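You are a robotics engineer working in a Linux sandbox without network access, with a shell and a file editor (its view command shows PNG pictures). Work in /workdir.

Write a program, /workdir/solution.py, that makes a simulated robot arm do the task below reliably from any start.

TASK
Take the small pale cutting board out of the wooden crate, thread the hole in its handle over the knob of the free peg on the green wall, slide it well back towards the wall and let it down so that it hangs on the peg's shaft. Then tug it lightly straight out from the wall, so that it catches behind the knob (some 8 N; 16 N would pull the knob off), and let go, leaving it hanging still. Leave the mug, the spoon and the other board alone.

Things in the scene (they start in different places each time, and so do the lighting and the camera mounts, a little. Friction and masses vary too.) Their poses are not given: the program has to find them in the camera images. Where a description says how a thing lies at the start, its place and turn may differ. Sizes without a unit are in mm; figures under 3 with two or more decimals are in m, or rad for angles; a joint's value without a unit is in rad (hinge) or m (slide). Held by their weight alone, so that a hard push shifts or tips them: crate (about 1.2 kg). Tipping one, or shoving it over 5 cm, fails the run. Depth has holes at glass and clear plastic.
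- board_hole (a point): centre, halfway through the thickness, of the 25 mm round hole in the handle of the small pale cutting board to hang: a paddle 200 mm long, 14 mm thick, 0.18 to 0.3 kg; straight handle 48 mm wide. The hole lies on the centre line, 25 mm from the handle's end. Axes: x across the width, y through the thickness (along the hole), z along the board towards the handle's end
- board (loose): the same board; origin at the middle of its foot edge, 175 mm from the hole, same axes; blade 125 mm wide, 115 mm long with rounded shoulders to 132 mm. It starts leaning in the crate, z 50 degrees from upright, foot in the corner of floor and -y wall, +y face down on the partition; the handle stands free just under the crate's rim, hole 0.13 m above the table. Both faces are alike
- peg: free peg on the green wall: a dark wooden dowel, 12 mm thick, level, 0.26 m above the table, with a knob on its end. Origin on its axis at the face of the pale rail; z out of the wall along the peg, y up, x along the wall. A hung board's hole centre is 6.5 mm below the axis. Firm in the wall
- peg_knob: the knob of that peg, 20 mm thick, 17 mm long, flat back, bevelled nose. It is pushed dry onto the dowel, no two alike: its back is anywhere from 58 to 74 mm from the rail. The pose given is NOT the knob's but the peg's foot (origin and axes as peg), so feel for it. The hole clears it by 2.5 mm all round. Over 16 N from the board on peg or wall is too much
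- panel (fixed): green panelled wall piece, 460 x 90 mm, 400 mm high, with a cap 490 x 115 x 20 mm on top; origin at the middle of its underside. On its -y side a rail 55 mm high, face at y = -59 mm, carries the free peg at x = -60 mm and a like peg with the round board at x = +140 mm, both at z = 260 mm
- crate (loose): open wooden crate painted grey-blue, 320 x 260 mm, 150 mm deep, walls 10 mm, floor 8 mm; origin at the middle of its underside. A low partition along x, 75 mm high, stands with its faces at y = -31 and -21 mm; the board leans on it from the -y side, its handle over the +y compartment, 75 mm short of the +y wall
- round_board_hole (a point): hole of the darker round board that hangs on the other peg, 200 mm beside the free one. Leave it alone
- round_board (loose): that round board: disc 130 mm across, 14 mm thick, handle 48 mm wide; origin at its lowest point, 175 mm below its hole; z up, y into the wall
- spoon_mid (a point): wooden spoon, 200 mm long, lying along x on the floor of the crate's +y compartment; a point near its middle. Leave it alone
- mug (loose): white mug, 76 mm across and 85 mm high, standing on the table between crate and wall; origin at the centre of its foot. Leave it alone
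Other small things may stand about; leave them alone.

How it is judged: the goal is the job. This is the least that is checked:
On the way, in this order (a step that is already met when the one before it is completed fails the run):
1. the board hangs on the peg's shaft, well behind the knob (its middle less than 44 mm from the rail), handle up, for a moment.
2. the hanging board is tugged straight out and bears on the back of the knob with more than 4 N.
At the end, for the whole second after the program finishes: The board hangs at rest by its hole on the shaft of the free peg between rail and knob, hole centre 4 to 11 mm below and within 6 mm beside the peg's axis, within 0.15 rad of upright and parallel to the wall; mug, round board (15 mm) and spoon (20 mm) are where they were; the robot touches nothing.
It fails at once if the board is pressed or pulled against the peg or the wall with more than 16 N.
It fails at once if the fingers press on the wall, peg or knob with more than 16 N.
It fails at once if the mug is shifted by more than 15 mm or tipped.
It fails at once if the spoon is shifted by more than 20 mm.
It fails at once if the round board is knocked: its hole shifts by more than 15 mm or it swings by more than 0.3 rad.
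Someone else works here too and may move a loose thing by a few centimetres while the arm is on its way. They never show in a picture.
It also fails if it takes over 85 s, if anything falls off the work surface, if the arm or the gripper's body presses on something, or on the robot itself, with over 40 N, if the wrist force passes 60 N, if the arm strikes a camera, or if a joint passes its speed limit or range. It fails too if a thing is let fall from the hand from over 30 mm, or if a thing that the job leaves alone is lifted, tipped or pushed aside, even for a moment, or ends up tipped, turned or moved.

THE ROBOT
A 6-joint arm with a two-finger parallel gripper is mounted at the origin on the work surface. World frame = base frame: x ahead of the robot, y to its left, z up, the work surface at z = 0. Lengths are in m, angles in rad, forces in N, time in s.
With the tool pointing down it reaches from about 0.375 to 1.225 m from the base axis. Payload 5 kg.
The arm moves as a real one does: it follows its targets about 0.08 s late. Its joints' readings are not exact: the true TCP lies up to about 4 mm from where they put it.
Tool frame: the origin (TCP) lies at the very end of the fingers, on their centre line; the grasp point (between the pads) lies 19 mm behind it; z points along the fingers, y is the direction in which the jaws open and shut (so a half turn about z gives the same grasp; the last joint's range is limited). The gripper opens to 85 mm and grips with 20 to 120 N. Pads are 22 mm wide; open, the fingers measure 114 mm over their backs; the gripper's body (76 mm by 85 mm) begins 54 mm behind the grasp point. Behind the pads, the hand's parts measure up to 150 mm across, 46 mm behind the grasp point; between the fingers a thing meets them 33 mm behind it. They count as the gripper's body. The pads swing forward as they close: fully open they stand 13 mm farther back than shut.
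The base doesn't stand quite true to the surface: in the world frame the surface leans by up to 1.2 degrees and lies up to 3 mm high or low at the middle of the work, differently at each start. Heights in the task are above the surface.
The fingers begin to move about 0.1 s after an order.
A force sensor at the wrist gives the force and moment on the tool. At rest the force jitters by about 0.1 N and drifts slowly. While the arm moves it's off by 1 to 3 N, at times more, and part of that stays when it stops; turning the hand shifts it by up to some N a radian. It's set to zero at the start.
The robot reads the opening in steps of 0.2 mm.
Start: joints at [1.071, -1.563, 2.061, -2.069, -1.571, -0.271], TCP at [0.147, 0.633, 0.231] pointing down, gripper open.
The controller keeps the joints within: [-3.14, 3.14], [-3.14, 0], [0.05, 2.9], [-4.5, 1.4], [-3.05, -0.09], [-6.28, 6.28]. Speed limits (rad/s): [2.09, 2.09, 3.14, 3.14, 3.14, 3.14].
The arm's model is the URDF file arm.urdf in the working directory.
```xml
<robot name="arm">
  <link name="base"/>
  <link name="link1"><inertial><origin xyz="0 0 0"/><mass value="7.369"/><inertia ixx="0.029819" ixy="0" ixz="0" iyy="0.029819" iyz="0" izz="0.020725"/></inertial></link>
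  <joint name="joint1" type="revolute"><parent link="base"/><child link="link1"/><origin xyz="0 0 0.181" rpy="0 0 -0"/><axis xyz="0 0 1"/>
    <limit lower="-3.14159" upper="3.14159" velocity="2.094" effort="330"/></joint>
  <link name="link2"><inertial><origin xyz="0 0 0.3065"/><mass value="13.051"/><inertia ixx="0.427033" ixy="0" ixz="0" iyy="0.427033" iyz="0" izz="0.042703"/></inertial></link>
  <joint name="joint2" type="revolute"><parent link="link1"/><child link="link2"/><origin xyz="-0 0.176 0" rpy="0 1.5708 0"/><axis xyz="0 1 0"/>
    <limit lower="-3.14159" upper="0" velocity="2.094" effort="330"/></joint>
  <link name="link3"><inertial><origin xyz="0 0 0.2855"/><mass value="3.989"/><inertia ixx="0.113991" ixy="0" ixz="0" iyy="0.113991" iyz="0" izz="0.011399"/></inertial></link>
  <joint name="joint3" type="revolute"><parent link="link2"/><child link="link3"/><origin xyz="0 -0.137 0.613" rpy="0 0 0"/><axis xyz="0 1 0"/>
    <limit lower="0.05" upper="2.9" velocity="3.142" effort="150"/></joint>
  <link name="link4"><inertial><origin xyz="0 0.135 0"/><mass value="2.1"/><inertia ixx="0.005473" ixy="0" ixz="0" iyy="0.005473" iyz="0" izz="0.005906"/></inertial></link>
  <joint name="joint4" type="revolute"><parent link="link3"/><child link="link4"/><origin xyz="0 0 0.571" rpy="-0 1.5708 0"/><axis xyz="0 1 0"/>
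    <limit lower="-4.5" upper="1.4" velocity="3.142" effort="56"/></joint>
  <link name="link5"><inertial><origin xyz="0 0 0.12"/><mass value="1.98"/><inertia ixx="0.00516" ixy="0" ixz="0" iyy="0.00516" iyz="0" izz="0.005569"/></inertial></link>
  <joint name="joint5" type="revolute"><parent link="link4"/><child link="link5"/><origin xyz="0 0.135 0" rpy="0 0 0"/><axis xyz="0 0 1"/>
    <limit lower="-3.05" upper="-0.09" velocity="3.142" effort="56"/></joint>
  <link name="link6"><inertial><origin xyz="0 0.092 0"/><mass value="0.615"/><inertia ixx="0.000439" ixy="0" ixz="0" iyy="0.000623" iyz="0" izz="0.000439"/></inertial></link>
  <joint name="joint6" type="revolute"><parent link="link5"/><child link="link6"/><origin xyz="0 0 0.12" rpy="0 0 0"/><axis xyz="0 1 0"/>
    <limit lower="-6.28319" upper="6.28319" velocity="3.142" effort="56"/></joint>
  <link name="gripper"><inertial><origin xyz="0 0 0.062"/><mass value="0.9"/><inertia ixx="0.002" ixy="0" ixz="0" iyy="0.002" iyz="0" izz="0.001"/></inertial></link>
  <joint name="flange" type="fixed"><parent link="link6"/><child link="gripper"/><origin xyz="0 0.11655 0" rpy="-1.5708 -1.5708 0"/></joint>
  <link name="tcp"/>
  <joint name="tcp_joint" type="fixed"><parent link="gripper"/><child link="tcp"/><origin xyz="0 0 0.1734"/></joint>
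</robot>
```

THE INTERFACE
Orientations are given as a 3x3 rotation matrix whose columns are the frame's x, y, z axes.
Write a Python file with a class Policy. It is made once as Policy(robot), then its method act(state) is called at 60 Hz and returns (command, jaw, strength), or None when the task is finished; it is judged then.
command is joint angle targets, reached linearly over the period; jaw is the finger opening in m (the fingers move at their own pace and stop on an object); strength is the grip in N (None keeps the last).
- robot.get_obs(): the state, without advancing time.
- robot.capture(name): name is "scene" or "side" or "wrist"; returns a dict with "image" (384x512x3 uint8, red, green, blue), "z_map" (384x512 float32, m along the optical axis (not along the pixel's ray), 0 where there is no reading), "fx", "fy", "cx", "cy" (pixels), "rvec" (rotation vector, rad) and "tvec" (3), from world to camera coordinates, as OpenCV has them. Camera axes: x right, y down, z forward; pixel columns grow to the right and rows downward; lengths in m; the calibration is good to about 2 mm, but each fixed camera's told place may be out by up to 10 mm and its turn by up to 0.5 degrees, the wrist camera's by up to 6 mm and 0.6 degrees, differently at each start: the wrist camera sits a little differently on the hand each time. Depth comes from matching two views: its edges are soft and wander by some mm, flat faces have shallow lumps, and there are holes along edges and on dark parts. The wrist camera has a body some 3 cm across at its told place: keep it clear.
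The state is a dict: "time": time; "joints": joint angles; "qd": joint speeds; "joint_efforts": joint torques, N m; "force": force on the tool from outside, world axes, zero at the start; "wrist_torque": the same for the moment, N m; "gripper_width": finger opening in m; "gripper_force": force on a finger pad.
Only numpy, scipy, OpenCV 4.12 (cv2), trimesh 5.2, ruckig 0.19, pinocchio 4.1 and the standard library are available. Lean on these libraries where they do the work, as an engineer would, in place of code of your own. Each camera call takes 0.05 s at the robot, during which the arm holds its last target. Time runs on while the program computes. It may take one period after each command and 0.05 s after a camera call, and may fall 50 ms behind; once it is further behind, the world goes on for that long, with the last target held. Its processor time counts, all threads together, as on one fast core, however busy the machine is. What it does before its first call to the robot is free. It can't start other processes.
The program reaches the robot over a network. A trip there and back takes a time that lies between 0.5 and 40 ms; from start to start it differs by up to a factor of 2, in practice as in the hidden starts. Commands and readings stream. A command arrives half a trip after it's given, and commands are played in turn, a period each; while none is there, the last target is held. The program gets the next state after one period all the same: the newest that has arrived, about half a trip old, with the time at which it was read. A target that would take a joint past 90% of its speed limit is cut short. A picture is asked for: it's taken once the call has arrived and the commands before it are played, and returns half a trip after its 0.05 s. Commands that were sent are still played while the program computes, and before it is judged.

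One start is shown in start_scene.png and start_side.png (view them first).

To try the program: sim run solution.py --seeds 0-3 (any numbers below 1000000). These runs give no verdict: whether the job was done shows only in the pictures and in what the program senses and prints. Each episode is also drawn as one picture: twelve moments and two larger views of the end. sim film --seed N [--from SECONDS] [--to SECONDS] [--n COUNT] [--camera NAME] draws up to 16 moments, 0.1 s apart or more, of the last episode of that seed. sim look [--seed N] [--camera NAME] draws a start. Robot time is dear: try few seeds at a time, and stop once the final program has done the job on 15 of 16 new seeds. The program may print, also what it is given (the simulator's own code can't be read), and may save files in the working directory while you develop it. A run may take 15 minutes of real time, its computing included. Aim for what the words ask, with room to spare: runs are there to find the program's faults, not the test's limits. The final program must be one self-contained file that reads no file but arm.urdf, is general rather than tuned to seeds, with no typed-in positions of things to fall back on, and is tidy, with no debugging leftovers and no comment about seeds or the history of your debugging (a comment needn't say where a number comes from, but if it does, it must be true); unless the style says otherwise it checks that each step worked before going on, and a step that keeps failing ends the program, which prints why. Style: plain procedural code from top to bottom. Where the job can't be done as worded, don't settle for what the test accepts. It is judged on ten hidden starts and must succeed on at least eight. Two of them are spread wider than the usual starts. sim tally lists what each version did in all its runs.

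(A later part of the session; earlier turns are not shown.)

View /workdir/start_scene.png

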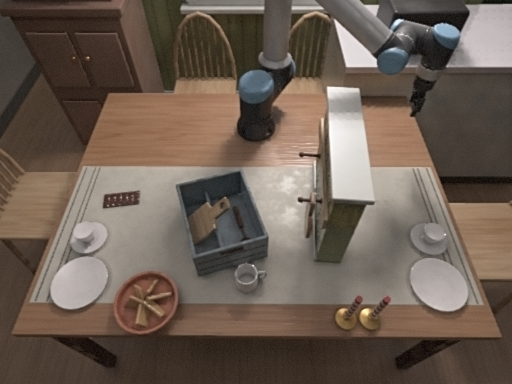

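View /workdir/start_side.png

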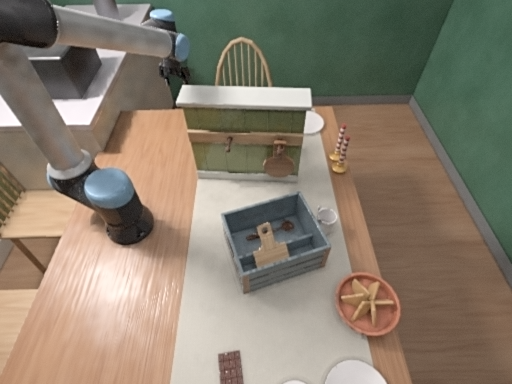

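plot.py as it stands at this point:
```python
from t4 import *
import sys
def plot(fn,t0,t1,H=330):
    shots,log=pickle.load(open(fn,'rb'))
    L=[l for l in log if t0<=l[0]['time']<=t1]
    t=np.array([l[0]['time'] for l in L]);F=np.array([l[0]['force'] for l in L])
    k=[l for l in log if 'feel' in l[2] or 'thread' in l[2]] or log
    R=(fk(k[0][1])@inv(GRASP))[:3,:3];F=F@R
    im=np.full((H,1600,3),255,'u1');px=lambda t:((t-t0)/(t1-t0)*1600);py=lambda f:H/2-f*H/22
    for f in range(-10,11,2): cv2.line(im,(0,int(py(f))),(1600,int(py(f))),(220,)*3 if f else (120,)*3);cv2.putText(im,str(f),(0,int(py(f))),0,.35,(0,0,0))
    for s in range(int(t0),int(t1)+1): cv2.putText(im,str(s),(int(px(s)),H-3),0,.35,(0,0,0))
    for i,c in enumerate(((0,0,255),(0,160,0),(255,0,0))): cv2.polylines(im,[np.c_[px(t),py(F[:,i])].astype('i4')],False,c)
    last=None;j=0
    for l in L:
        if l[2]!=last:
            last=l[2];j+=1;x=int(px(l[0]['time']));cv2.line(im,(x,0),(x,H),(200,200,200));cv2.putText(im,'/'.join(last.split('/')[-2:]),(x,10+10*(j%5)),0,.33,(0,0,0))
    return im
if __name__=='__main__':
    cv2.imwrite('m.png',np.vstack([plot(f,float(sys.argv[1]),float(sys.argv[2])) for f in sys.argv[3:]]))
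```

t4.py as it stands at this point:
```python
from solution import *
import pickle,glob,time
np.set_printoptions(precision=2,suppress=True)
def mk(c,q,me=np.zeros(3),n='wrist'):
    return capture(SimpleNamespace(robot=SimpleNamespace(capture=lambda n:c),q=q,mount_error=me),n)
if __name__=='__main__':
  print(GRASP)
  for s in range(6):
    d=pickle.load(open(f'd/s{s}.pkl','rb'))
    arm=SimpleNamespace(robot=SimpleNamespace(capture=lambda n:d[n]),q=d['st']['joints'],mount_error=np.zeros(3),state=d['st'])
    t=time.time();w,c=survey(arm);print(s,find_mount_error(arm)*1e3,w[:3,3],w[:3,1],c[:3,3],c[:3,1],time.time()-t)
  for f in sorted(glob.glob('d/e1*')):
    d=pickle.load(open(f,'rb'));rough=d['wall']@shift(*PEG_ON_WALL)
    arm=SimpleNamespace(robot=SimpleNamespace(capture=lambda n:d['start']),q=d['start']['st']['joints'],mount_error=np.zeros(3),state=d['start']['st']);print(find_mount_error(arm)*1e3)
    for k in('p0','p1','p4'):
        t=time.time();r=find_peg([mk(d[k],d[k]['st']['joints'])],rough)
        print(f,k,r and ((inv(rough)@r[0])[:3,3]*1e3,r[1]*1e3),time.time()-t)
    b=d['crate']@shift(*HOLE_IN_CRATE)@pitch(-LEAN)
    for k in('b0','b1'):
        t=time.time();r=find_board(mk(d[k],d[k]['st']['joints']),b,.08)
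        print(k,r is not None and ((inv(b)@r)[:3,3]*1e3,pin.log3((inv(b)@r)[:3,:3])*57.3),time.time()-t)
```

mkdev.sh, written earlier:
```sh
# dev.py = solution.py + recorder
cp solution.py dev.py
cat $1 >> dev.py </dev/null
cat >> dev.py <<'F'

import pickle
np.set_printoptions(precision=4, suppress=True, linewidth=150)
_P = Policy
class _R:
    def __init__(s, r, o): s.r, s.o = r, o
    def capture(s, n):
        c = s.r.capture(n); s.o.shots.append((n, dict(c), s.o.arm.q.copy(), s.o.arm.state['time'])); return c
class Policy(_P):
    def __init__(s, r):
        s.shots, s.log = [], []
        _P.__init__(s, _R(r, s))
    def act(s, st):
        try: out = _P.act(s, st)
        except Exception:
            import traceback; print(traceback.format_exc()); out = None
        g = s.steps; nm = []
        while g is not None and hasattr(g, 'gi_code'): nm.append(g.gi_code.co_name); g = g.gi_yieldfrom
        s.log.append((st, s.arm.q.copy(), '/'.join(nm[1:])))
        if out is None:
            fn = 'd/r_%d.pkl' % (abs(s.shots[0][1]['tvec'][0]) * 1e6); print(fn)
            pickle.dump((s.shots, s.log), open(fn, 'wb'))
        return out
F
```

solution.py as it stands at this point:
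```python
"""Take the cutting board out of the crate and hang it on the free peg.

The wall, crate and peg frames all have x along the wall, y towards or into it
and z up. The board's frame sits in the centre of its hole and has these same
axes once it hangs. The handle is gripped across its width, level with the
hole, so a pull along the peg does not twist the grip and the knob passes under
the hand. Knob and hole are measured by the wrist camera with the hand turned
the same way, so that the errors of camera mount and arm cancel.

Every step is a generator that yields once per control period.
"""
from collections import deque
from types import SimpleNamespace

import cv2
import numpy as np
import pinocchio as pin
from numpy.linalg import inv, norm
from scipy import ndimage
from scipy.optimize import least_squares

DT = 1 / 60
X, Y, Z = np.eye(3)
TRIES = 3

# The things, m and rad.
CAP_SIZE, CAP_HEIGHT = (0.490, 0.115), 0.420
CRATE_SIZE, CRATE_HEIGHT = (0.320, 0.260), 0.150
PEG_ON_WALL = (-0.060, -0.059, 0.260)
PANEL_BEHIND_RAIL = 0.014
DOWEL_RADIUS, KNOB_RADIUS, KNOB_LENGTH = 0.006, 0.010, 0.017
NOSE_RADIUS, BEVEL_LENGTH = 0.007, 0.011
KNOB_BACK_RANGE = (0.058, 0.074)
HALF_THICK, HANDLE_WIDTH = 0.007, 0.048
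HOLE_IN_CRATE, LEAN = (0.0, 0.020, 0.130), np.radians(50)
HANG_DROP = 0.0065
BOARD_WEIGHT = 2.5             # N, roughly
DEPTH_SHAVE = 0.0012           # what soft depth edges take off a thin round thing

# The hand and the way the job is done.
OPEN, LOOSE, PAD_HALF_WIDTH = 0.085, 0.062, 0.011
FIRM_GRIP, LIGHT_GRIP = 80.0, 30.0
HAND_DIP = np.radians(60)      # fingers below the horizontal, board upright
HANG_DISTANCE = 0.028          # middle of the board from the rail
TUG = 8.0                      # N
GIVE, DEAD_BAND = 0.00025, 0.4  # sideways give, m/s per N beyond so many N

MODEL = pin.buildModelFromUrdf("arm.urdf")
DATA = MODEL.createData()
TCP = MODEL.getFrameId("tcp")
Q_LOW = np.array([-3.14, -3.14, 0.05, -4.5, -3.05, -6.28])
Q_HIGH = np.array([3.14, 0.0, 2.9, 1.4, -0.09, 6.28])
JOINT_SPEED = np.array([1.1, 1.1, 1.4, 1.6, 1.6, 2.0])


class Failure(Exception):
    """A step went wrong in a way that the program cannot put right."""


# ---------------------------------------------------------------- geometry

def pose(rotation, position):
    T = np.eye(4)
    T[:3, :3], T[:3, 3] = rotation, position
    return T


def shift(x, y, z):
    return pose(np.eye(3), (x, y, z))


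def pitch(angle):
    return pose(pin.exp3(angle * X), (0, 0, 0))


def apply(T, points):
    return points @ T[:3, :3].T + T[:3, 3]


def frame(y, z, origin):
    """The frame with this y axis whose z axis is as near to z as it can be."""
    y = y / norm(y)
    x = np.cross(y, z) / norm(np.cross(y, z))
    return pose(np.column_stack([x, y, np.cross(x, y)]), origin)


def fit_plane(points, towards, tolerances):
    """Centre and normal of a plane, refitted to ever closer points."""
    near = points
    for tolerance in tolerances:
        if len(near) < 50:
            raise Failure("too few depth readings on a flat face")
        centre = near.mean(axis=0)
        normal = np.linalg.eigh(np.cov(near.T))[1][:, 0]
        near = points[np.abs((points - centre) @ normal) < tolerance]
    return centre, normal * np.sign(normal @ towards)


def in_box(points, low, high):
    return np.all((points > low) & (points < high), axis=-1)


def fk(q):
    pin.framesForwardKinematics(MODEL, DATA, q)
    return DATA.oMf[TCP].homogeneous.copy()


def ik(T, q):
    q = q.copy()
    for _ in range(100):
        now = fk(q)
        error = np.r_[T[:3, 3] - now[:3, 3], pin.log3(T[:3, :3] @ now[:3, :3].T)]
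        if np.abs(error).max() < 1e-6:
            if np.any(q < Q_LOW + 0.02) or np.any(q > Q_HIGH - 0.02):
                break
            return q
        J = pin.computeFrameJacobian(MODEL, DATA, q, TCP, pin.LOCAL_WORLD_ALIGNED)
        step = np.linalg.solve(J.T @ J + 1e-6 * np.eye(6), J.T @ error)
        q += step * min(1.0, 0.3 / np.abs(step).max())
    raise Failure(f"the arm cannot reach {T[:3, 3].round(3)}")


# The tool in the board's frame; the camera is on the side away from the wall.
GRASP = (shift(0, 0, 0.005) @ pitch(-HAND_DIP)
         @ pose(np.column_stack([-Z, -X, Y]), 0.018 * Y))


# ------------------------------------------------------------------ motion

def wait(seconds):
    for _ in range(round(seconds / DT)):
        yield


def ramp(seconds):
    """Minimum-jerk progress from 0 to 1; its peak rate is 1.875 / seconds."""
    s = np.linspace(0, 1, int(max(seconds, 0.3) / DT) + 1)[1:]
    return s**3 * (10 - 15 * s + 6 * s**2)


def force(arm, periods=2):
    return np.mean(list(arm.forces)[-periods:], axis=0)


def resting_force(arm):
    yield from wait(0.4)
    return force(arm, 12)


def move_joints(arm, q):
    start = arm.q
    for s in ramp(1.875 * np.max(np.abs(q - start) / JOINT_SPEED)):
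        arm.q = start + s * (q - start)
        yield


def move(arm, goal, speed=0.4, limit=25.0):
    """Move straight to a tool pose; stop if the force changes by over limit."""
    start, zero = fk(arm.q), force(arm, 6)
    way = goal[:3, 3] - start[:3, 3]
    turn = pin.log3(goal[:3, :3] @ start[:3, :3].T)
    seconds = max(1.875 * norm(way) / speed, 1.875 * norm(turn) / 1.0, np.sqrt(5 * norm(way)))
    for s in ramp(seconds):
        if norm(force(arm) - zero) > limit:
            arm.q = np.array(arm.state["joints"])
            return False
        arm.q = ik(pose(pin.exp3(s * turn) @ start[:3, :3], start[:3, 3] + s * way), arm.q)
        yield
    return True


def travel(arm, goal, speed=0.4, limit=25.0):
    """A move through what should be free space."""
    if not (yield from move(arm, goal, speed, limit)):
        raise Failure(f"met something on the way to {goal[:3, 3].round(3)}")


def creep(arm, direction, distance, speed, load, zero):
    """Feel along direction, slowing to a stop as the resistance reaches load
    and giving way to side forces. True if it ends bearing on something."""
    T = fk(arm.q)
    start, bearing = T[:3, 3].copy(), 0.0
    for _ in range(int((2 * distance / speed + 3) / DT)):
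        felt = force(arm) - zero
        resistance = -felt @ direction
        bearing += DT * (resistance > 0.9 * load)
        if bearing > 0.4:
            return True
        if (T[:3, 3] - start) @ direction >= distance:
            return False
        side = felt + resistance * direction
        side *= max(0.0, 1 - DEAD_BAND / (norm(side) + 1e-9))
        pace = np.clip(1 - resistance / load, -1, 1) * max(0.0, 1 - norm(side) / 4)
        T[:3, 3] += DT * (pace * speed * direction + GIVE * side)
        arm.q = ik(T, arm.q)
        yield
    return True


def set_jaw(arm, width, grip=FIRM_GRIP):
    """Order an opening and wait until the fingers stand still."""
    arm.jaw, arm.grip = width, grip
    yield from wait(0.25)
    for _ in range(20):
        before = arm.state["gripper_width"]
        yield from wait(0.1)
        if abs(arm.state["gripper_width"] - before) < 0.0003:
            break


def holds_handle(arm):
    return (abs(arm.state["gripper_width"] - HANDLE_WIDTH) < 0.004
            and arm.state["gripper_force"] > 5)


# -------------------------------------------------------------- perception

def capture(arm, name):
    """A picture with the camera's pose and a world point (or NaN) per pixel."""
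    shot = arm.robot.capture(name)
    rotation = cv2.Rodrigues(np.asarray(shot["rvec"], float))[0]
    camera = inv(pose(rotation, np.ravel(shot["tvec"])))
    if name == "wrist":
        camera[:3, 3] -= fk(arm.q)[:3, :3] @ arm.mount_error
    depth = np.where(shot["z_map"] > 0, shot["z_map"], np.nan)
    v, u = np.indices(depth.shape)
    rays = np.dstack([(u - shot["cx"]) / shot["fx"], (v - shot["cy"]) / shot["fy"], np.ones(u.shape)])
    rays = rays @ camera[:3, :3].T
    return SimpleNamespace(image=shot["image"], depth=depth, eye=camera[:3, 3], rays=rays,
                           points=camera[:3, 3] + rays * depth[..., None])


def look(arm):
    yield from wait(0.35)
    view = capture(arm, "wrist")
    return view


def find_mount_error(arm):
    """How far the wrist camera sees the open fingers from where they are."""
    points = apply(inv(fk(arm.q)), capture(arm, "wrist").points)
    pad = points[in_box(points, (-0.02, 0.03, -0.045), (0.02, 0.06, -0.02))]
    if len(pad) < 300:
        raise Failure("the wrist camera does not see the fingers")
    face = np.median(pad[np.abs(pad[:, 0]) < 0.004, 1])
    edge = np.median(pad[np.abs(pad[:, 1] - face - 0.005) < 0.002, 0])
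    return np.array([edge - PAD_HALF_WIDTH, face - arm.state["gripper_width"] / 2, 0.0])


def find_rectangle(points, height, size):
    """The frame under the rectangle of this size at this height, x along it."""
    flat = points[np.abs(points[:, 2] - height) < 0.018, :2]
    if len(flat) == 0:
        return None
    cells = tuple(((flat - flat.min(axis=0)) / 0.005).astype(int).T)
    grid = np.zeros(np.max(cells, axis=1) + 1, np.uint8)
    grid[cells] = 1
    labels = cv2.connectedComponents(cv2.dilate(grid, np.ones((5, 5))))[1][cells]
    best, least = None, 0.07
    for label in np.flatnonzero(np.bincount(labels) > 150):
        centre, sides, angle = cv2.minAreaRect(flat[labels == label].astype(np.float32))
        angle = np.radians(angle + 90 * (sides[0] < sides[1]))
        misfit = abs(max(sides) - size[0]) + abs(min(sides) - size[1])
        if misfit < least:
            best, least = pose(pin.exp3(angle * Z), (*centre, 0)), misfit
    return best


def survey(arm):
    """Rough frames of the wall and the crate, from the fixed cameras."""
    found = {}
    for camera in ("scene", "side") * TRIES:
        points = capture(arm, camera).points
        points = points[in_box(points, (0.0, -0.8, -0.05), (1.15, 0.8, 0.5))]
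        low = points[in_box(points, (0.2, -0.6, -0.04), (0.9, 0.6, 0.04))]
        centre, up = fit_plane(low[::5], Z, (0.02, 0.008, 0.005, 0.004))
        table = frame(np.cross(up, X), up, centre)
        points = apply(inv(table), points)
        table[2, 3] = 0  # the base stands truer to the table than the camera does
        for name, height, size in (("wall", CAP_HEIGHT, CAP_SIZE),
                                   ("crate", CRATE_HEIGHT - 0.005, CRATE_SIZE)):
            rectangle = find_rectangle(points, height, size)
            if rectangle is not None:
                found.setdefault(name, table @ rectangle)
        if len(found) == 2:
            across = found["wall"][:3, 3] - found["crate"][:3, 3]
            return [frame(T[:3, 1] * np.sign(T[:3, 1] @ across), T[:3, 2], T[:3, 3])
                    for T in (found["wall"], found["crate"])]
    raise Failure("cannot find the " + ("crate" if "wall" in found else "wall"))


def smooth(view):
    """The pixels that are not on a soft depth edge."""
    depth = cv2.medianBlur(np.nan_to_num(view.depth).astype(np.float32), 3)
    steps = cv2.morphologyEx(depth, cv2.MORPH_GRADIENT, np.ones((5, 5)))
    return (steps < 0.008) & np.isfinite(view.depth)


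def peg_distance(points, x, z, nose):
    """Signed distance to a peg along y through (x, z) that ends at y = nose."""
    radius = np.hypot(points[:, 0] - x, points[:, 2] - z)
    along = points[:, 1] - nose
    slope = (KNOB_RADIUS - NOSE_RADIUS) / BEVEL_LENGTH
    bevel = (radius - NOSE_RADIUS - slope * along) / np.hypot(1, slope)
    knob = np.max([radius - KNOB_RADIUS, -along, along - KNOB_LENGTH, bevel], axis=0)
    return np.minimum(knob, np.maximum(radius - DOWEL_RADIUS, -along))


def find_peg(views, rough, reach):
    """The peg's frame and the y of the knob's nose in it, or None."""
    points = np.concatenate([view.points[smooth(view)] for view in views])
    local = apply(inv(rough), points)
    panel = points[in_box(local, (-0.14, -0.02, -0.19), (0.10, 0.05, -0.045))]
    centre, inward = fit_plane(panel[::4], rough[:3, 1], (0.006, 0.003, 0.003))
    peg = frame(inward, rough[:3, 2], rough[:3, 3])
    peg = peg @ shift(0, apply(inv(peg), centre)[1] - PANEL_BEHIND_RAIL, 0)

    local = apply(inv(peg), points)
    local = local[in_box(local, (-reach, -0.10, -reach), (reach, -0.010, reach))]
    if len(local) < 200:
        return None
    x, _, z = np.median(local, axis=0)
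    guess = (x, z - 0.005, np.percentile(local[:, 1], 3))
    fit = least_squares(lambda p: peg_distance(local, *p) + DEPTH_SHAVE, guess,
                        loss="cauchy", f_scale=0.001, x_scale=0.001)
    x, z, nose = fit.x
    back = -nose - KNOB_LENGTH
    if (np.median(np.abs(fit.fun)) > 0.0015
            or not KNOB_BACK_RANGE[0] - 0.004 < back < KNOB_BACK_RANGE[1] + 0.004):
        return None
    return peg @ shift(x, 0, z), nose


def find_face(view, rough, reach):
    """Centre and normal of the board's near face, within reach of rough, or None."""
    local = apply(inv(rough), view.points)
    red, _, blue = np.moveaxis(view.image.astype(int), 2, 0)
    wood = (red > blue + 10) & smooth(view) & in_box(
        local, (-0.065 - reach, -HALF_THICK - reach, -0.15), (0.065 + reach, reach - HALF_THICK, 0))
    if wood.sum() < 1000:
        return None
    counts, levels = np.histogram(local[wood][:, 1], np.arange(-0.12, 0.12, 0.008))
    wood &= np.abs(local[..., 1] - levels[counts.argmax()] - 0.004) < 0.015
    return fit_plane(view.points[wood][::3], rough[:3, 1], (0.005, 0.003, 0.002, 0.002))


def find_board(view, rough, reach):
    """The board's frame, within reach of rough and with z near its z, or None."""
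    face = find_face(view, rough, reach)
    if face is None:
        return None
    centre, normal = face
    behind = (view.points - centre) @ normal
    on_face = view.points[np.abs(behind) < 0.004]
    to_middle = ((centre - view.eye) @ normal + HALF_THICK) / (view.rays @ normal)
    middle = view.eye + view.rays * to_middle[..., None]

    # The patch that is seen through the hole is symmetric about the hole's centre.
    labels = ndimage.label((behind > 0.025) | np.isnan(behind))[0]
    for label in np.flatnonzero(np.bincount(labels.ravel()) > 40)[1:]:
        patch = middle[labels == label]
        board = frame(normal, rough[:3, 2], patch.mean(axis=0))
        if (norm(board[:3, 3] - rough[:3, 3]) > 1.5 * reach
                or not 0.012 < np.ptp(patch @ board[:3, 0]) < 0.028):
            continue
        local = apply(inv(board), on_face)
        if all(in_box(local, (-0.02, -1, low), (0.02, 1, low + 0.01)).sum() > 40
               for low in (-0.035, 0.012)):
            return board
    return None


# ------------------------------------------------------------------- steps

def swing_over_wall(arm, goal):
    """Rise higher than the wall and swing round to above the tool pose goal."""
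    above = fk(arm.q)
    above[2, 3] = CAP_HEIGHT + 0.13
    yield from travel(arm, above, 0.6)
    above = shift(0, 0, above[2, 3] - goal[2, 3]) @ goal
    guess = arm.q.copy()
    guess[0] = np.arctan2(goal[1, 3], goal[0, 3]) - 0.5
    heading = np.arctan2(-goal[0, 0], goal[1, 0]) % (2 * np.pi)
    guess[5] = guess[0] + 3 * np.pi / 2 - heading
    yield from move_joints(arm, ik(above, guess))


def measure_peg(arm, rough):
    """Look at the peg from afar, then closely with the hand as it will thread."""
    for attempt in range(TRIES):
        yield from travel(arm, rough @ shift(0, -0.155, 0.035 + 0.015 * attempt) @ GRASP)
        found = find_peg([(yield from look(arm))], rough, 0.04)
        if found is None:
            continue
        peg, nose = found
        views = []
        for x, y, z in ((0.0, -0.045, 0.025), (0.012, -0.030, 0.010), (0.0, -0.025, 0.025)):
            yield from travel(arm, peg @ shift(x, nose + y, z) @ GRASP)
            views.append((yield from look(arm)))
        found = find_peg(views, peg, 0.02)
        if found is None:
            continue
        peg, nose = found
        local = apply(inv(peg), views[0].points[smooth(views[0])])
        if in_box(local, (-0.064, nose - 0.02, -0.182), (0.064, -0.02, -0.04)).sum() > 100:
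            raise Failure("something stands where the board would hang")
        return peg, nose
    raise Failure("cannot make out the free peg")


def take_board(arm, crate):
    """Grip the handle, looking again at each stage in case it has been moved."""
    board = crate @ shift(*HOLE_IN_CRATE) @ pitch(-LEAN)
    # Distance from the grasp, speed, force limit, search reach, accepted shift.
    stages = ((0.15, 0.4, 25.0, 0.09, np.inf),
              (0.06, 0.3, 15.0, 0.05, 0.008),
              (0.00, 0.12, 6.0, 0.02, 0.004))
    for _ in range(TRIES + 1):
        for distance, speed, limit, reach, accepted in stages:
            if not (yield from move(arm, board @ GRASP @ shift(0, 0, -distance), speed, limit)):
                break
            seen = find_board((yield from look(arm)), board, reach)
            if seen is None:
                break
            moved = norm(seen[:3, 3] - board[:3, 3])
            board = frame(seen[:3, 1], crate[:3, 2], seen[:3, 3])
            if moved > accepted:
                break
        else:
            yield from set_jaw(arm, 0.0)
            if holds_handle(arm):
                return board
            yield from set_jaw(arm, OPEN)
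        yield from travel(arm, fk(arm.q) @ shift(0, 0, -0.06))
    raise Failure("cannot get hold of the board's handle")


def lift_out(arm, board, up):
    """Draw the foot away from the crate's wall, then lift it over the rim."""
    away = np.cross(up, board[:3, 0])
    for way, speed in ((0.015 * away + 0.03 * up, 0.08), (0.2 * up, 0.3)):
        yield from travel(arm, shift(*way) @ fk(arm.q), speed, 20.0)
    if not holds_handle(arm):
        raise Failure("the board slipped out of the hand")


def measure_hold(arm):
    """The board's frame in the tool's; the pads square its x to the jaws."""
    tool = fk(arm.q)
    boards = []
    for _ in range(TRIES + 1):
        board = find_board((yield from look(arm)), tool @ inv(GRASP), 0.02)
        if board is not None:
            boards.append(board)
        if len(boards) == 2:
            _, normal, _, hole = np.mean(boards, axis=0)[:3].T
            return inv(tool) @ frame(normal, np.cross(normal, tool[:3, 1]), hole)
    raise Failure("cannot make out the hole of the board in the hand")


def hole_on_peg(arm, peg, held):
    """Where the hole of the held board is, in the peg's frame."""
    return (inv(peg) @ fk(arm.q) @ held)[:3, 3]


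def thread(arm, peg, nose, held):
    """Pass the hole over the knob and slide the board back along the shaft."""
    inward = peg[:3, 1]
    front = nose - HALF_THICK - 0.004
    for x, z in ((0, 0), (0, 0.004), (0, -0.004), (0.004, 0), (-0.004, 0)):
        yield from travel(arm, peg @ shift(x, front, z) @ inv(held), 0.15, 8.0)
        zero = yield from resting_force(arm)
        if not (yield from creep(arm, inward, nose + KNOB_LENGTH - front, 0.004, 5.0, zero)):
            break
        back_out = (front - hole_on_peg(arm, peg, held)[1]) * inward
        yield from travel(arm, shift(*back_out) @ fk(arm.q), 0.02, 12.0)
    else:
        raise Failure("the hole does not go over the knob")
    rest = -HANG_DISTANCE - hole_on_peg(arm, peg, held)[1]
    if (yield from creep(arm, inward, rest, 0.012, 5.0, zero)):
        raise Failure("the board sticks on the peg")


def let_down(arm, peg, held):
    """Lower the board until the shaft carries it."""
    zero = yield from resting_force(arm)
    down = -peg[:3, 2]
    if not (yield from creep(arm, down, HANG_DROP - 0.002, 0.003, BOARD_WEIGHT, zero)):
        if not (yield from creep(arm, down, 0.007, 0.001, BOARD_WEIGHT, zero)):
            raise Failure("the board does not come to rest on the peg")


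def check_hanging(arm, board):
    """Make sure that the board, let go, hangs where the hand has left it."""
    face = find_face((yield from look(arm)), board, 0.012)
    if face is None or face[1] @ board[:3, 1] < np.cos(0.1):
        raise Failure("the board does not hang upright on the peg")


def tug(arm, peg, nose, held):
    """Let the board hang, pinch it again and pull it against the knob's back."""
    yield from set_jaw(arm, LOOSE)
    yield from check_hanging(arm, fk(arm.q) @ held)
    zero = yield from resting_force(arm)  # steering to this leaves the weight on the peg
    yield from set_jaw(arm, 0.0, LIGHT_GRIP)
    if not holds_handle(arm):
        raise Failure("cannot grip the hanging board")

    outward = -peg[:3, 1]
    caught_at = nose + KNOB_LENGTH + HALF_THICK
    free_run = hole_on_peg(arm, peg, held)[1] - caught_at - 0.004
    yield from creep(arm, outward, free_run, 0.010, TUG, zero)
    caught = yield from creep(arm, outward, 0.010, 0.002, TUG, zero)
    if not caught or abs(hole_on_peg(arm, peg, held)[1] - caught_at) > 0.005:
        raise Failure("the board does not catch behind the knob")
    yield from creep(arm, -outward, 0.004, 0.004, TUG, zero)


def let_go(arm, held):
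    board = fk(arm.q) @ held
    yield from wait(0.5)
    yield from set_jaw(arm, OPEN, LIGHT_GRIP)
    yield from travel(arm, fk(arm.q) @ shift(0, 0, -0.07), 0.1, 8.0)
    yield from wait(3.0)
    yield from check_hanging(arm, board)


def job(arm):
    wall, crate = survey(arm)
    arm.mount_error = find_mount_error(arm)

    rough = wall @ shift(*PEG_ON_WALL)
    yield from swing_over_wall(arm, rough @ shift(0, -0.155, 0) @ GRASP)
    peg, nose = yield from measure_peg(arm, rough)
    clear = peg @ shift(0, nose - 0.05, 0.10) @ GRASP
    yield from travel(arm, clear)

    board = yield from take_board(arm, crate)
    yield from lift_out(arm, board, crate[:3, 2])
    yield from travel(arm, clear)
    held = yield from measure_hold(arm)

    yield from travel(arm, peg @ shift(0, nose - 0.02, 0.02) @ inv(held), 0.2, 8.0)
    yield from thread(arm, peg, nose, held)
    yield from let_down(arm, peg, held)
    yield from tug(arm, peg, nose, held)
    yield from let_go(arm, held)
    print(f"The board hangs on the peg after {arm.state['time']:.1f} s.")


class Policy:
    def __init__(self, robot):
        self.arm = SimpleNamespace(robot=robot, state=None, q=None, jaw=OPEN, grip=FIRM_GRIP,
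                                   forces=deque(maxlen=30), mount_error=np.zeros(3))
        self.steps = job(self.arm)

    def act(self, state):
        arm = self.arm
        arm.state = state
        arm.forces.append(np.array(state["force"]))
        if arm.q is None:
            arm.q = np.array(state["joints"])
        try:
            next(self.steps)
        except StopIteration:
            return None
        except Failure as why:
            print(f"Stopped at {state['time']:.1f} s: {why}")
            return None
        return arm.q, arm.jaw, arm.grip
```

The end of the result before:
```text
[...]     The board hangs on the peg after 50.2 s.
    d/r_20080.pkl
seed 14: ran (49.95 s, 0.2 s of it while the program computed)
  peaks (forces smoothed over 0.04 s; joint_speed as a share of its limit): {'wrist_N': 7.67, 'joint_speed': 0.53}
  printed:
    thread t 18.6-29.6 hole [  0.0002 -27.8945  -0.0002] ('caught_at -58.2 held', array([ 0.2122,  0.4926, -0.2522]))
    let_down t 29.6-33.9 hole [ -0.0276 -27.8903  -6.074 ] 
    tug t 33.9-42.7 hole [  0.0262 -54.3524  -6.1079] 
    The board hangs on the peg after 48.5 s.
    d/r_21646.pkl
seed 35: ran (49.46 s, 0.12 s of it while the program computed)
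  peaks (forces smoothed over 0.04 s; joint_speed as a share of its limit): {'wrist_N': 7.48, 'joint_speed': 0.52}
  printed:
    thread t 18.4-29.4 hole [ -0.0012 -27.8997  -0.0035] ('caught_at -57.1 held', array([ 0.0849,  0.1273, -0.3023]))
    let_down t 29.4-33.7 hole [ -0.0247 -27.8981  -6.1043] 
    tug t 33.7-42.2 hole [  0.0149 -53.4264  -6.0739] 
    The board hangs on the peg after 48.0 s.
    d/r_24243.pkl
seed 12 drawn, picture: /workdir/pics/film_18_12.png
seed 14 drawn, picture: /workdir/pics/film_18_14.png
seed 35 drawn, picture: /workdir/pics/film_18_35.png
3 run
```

```bash
cd /workdir; python3 plot.py 28 50 d/r_20080.pkl d/r_21646.pkl d/r_24243.pkl; cat > t7.py <<'E'
from t4 import *
import glob
for f in sorted(glob.glob('d/r_*')):
    s,l=pickle.load(open(f,'rb'))
    for seq in (s[-25:-13],s[-13:-1]):
        g=[cv2.cvtColor(c['image'],cv2.COLOR_RGB2GRAY) for n,c,q,t in seq]
        v=mk(seq[0][1],seq[0][2]);loc=apply(inv(fk(s[-25][2])@inv(GRASP)),v.points)
        m=cv2.dilate(in_box(loc,(-.07,-.013,-.18),(.07,0,-.1)).astype('u1'),np.ones((5,5)))
        p=cv2.goodFeaturesToTrack(g[0],30,.05,5,mask=m)
        out=[np.median(cv2.calcOpticalFlowPyrLK(g[0],x,p,None)[0]-p,axis=0)[0] for x in g]
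        print(f,np.array(out).T)
E
python3 t7.py
```

View /workdir/m.png

View /workdir/pics/film_18_14.png

```text
d/r_20080.pkl [[ 0.   -0.01 -0.02 -0.02 -0.02 -0.01 -0.02 -0.01 -0.   -0.01  0.02 -0.02]
 [ 0.   -0.05 -0.04 -0.06 -0.05 -0.05 -0.06 -0.06 -0.05 -0.06 -0.05 -0.05]]
d/r_20080.pkl [[ 0.   -0.02 -0.   -0.01 -0.02 -0.01 -0.01 -0.02 -0.02  0.   -0.01 -0.01]
 [ 0.   -0.   -0.01 -0.   -0.01 -0.01 -0.01 -0.01 -0.01 -0.01 -0.01 -0.01]]
d/r_21646.pkl [[ 0.   -0.38 -1.19 -1.89 -2.24 -2.28 -2.04 -1.83 -1.68 -1.69 -1.69 -1.69]
 [ 0.    0.03  0.08  0.25  0.21  0.21  0.12  0.25  0.22  0.21  0.2   0.19]]
d/r_21646.pkl [[ 0.    0.   -0.   -0.    0.01 -0.01  0.   -0.    0.01  0.    0.   -0.  ]
 [ 0.    0.01  0.01 -0.01 -0.   -0.02  0.   -0.01 -0.01 -0.01  0.02  0.01]]
d/r_24243.pkl [[ 0.    0.21 -1.04 -2.92 -4.61 -5.24 -4.6  -3.39 -2.07 -1.52 -1.67 -2.22]
 [ 0.    0.06  0.13 -0.27 -0.38 -0.36 -0.38 -0.25 -0.17 -0.11 -0.12 -0.18]]
d/r_24243.pkl [[ 0.   -0.01 -0.01 -0.   -0.    0.   -0.01  0.   -0.   -0.   -0.01 -0.02]
 [ 0.   -0.01 -0.   -0.   -0.01  0.01 -0.   -0.02 -0.    0.   -0.01 -0.01]]
```

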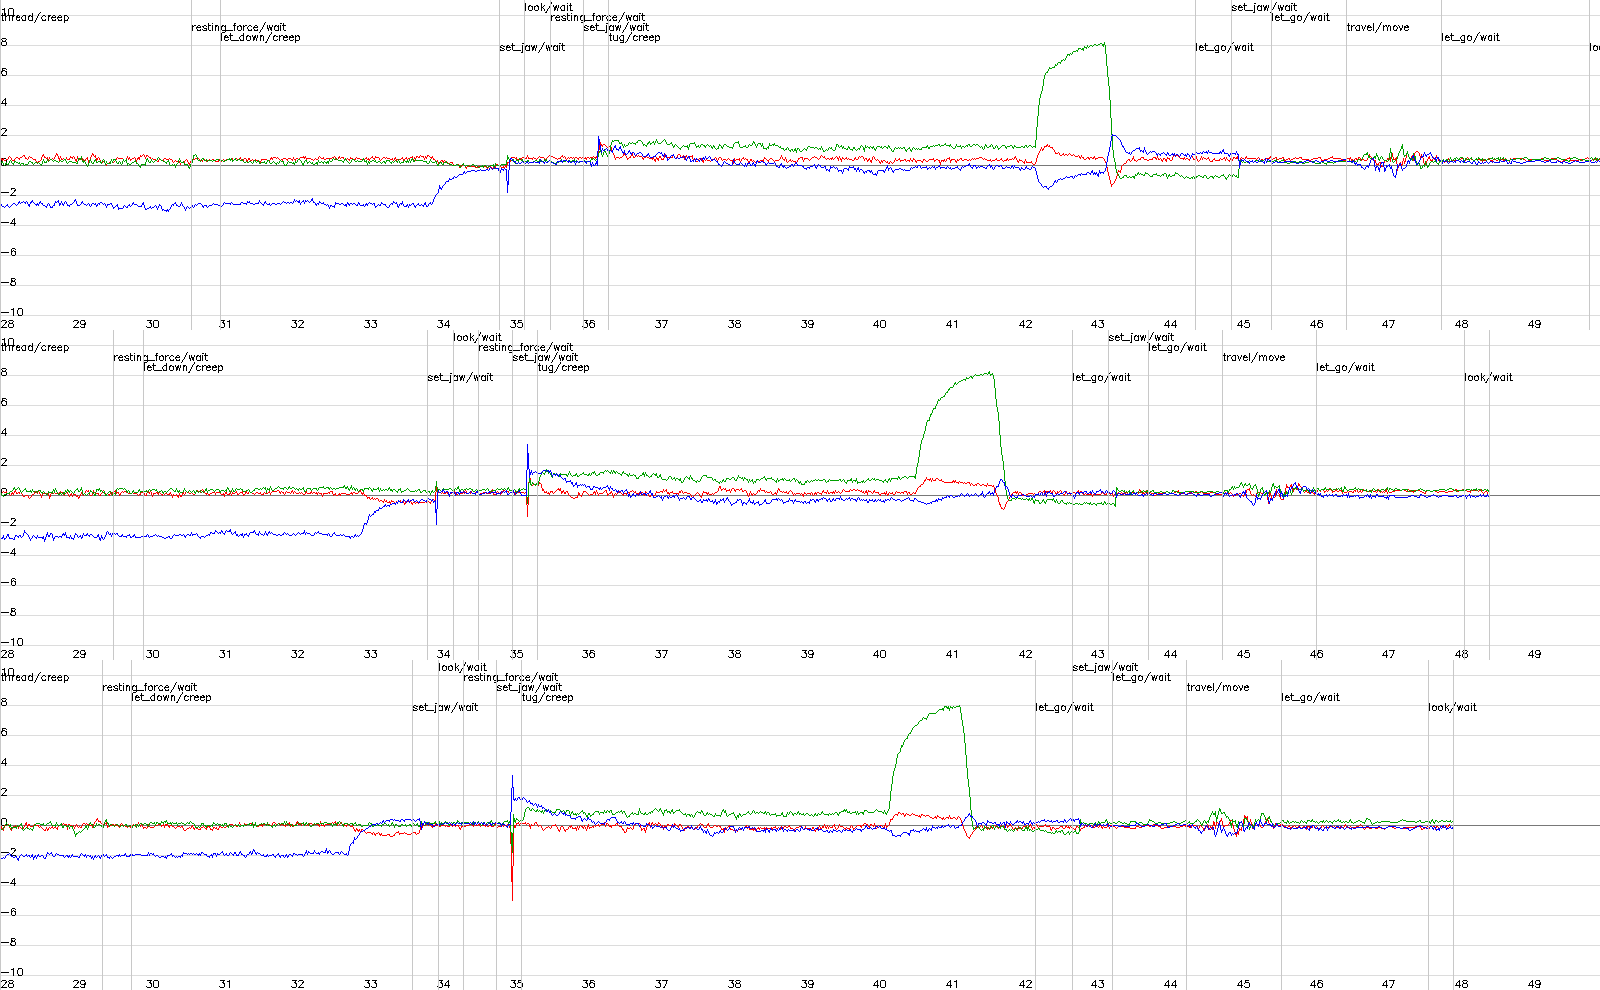

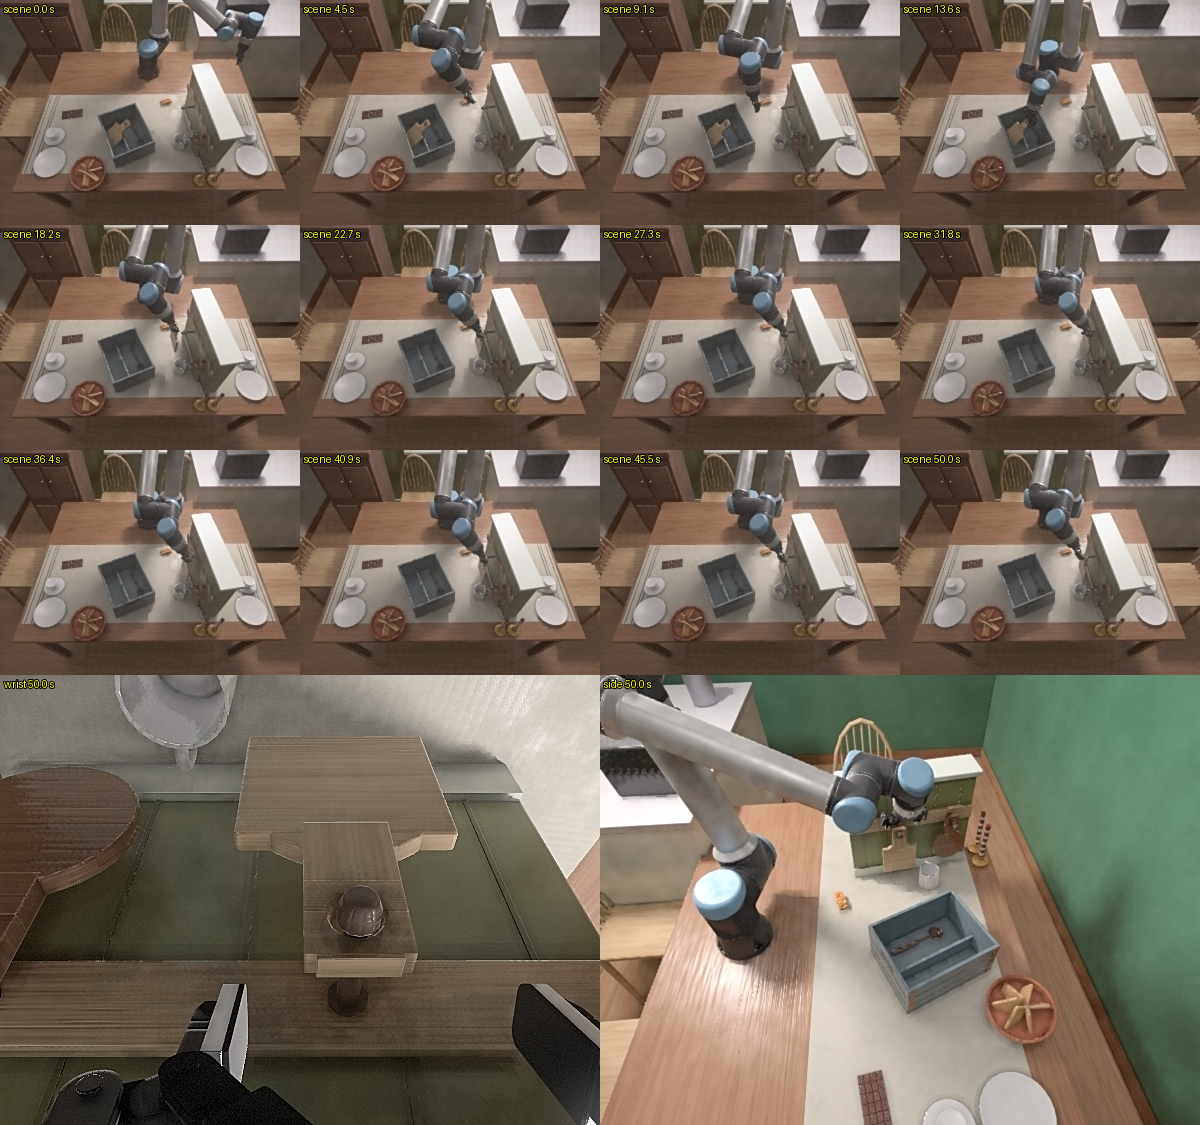

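```bash
cd /workdir; python3 - <<'E'
s=open('solution.py').read()
def rep(a,b):
    global s
    assert s.count(a)==1,a
    s=s.replace(a,b)
def between(a,b,new):
    global s
    i=s.index(a);j=s.index(b,i);s=s[:i]+new+s[j:]
rep("0.085, 0.062, 0.011","0.085, 0.058, 0.011")
between('def holds_handle','# ------','''def pinch(arm, grip):
    """Close on the handle, the last millimetres gently. True if it is held."""
    yield from set_jaw(arm, LOOSE, grip)
    for width in np.linspace(LOOSE, HANDLE_WIDTH - 0.004, round(1.0 / DT)):
        arm.jaw = width
        yield
    yield from set_jaw(arm, 0.0, grip)
    return holds_handle(arm)


def holds_handle(arm):
    return (abs(arm.state["gripper_width"] - HANDLE_WIDTH) < 0.004
            and arm.state["gripper_force"] > 5)


''')
rep('''            yield from set_jaw(arm, 0.0)
            if holds_handle(arm):
''','''            if (yield from pinch(arm, FIRM_GRIP)):
''')
rep('''    yield from set_jaw(arm, 0.0, LIGHT_GRIP)
    if not holds_handle(arm):
''','''    if not (yield from pinch(arm, LIGHT_GRIP)):
''')
rep('''              (0.06, 0.3, 15.0, 0.05, 0.008),
              (0.00, 0.12, 6.0, 0.02, 0.004))''','''              (0.07, 0.3, 15.0, 0.05, 0.010),
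              (0.04, 0.1, 8.0, 0.05, 0.006),
              (0.00, 0.07, 6.0, 0.02, 0.004))''')
between('def check_hanging','def tug','''def see_hanging(arm, board):
    """The middle of the let-go board's face; it must hang where it was left."""
    face = find_face((yield from look(arm)), board, 0.012)
    if face is None or face[1] @ board[:3, 1] < np.cos(0.1):
        raise Failure("the board does not hang upright on the peg")
    return face[0]


''')
rep("yield from check_hanging(arm, fk(arm.q) @ held)","yield from see_hanging(arm, fk(arm.q) @ held)")
between('def let_go','def job','''def let_go(arm, held):
    """Open the hand, draw it back and watch the board come to rest."""
    board = fk(arm.q) @ held
    yield from wait(0.5)
    yield from set_jaw(arm, OPEN, LIGHT_GRIP)
    yield from travel(arm, fk(arm.q) @ shift(0, 0, -0.07), 0.1, 12.0)
    yield from wait(2.0)
    sideways = []
    for _ in range(12):
        sideways.append((yield from see_hanging(arm, board)) @ board[:3, 0])
        if len(sideways) >= 3 and np.ptp(sideways[-3:]) < 0.001:
            return
    raise Failure("the board keeps swinging")


''')
rep("inv(held), 0.2, 8.0)","inv(held), 0.15, 12.0)")
rep("inv(held), 0.15, 8.0)","inv(held), 0.06, 8.0)")
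open('solution.py','w').write(s)
E
cat >> mkdev.sh <<'E'
cat >> dev.py <<'F'
_fb = find_board
def find_board(view, rough, reach):
    b = _fb(view, rough, reach)
    if b is None or (reach < .08 and norm(b[:3, 3] - rough[:3, 3]) > .003) or reach > .08: print('  board', reach, b is not None and (inv(rough) @ b)[:3, 3] * 1e3)
    return b
F
E
sh mkdev.sh
for k in a b; do cp dev.py dev$k.py; done
cat >> deva.py <<'E'
_mh=measure_hold
def measure_hold(arm):
    h=yield from _mh(arm)
    return h@shift(0.003,0,0.003)
E
cat >> devb.py <<'E'
_mh=measure_hold
def measure_hold(arm):
    h=yield from _mh(arm)
    return h@shift(0.0,0,0.0075)
E
rm d/r_*; sim run deva.py --seeds 32; sim run devb.py --seeds 38;  python3 plot.py 12 62 d/r_*
```

View /workdir/m.png

```text
seed 32: ran (55.72 s, 0.21 s of it while the program computed)
  peaks (forces smoothed over 0.04 s; joint_speed as a share of its limit): {'wrist_N': 7.74, 'joint_speed': 0.53}
  printed:
      board 0.09 [17.2171  1.7693  5.9769]
    thread t 22.5-36.3 hole [  1.3998 -27.9261   1.1954] ('caught_at -59.0 held', array([3.4316, 0.3195, 2.13  ]))
    let_down t 36.3-38.7 hole [  1.4201 -27.9308  -3.2065] 
    tug t 38.7-48.8 hole [  1.6174 -54.7389  -3.3875] 
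    The board hangs on the peg after 54.3 s.
    d/r_29406.pkl
seed 32 drawn, picture: /workdir/pics/film_19_32.png
1 run
seed 38: ran (56.48 s, 0.11 s of it while the program computed)
  peaks (forces smoothed over 0.04 s; joint_speed as a share of its limit): {'wrist_N': 8.66, 'joint_speed': 0.53}
  printed:
      board 0.09 [-23.2037   5.1776   8.4814]
    thread t 21.6-37.8 hole [ -0.116  -27.9315   5.1896] ('caught_at -54.5 held', array([0.3319, 0.4384, 6.9103]))
    let_down t 37.8-40.0 hole [ -0.1303 -27.9325   1.3192] 
    tug t 40.0-49.6 hole [ -0.1095 -50.4109   1.3119] 
    The board hangs on the peg after 55.1 s.
    d/r_6731.pkl
seed 38 drawn, picture: /workdir/pics/film_20_38.png
1 run
```

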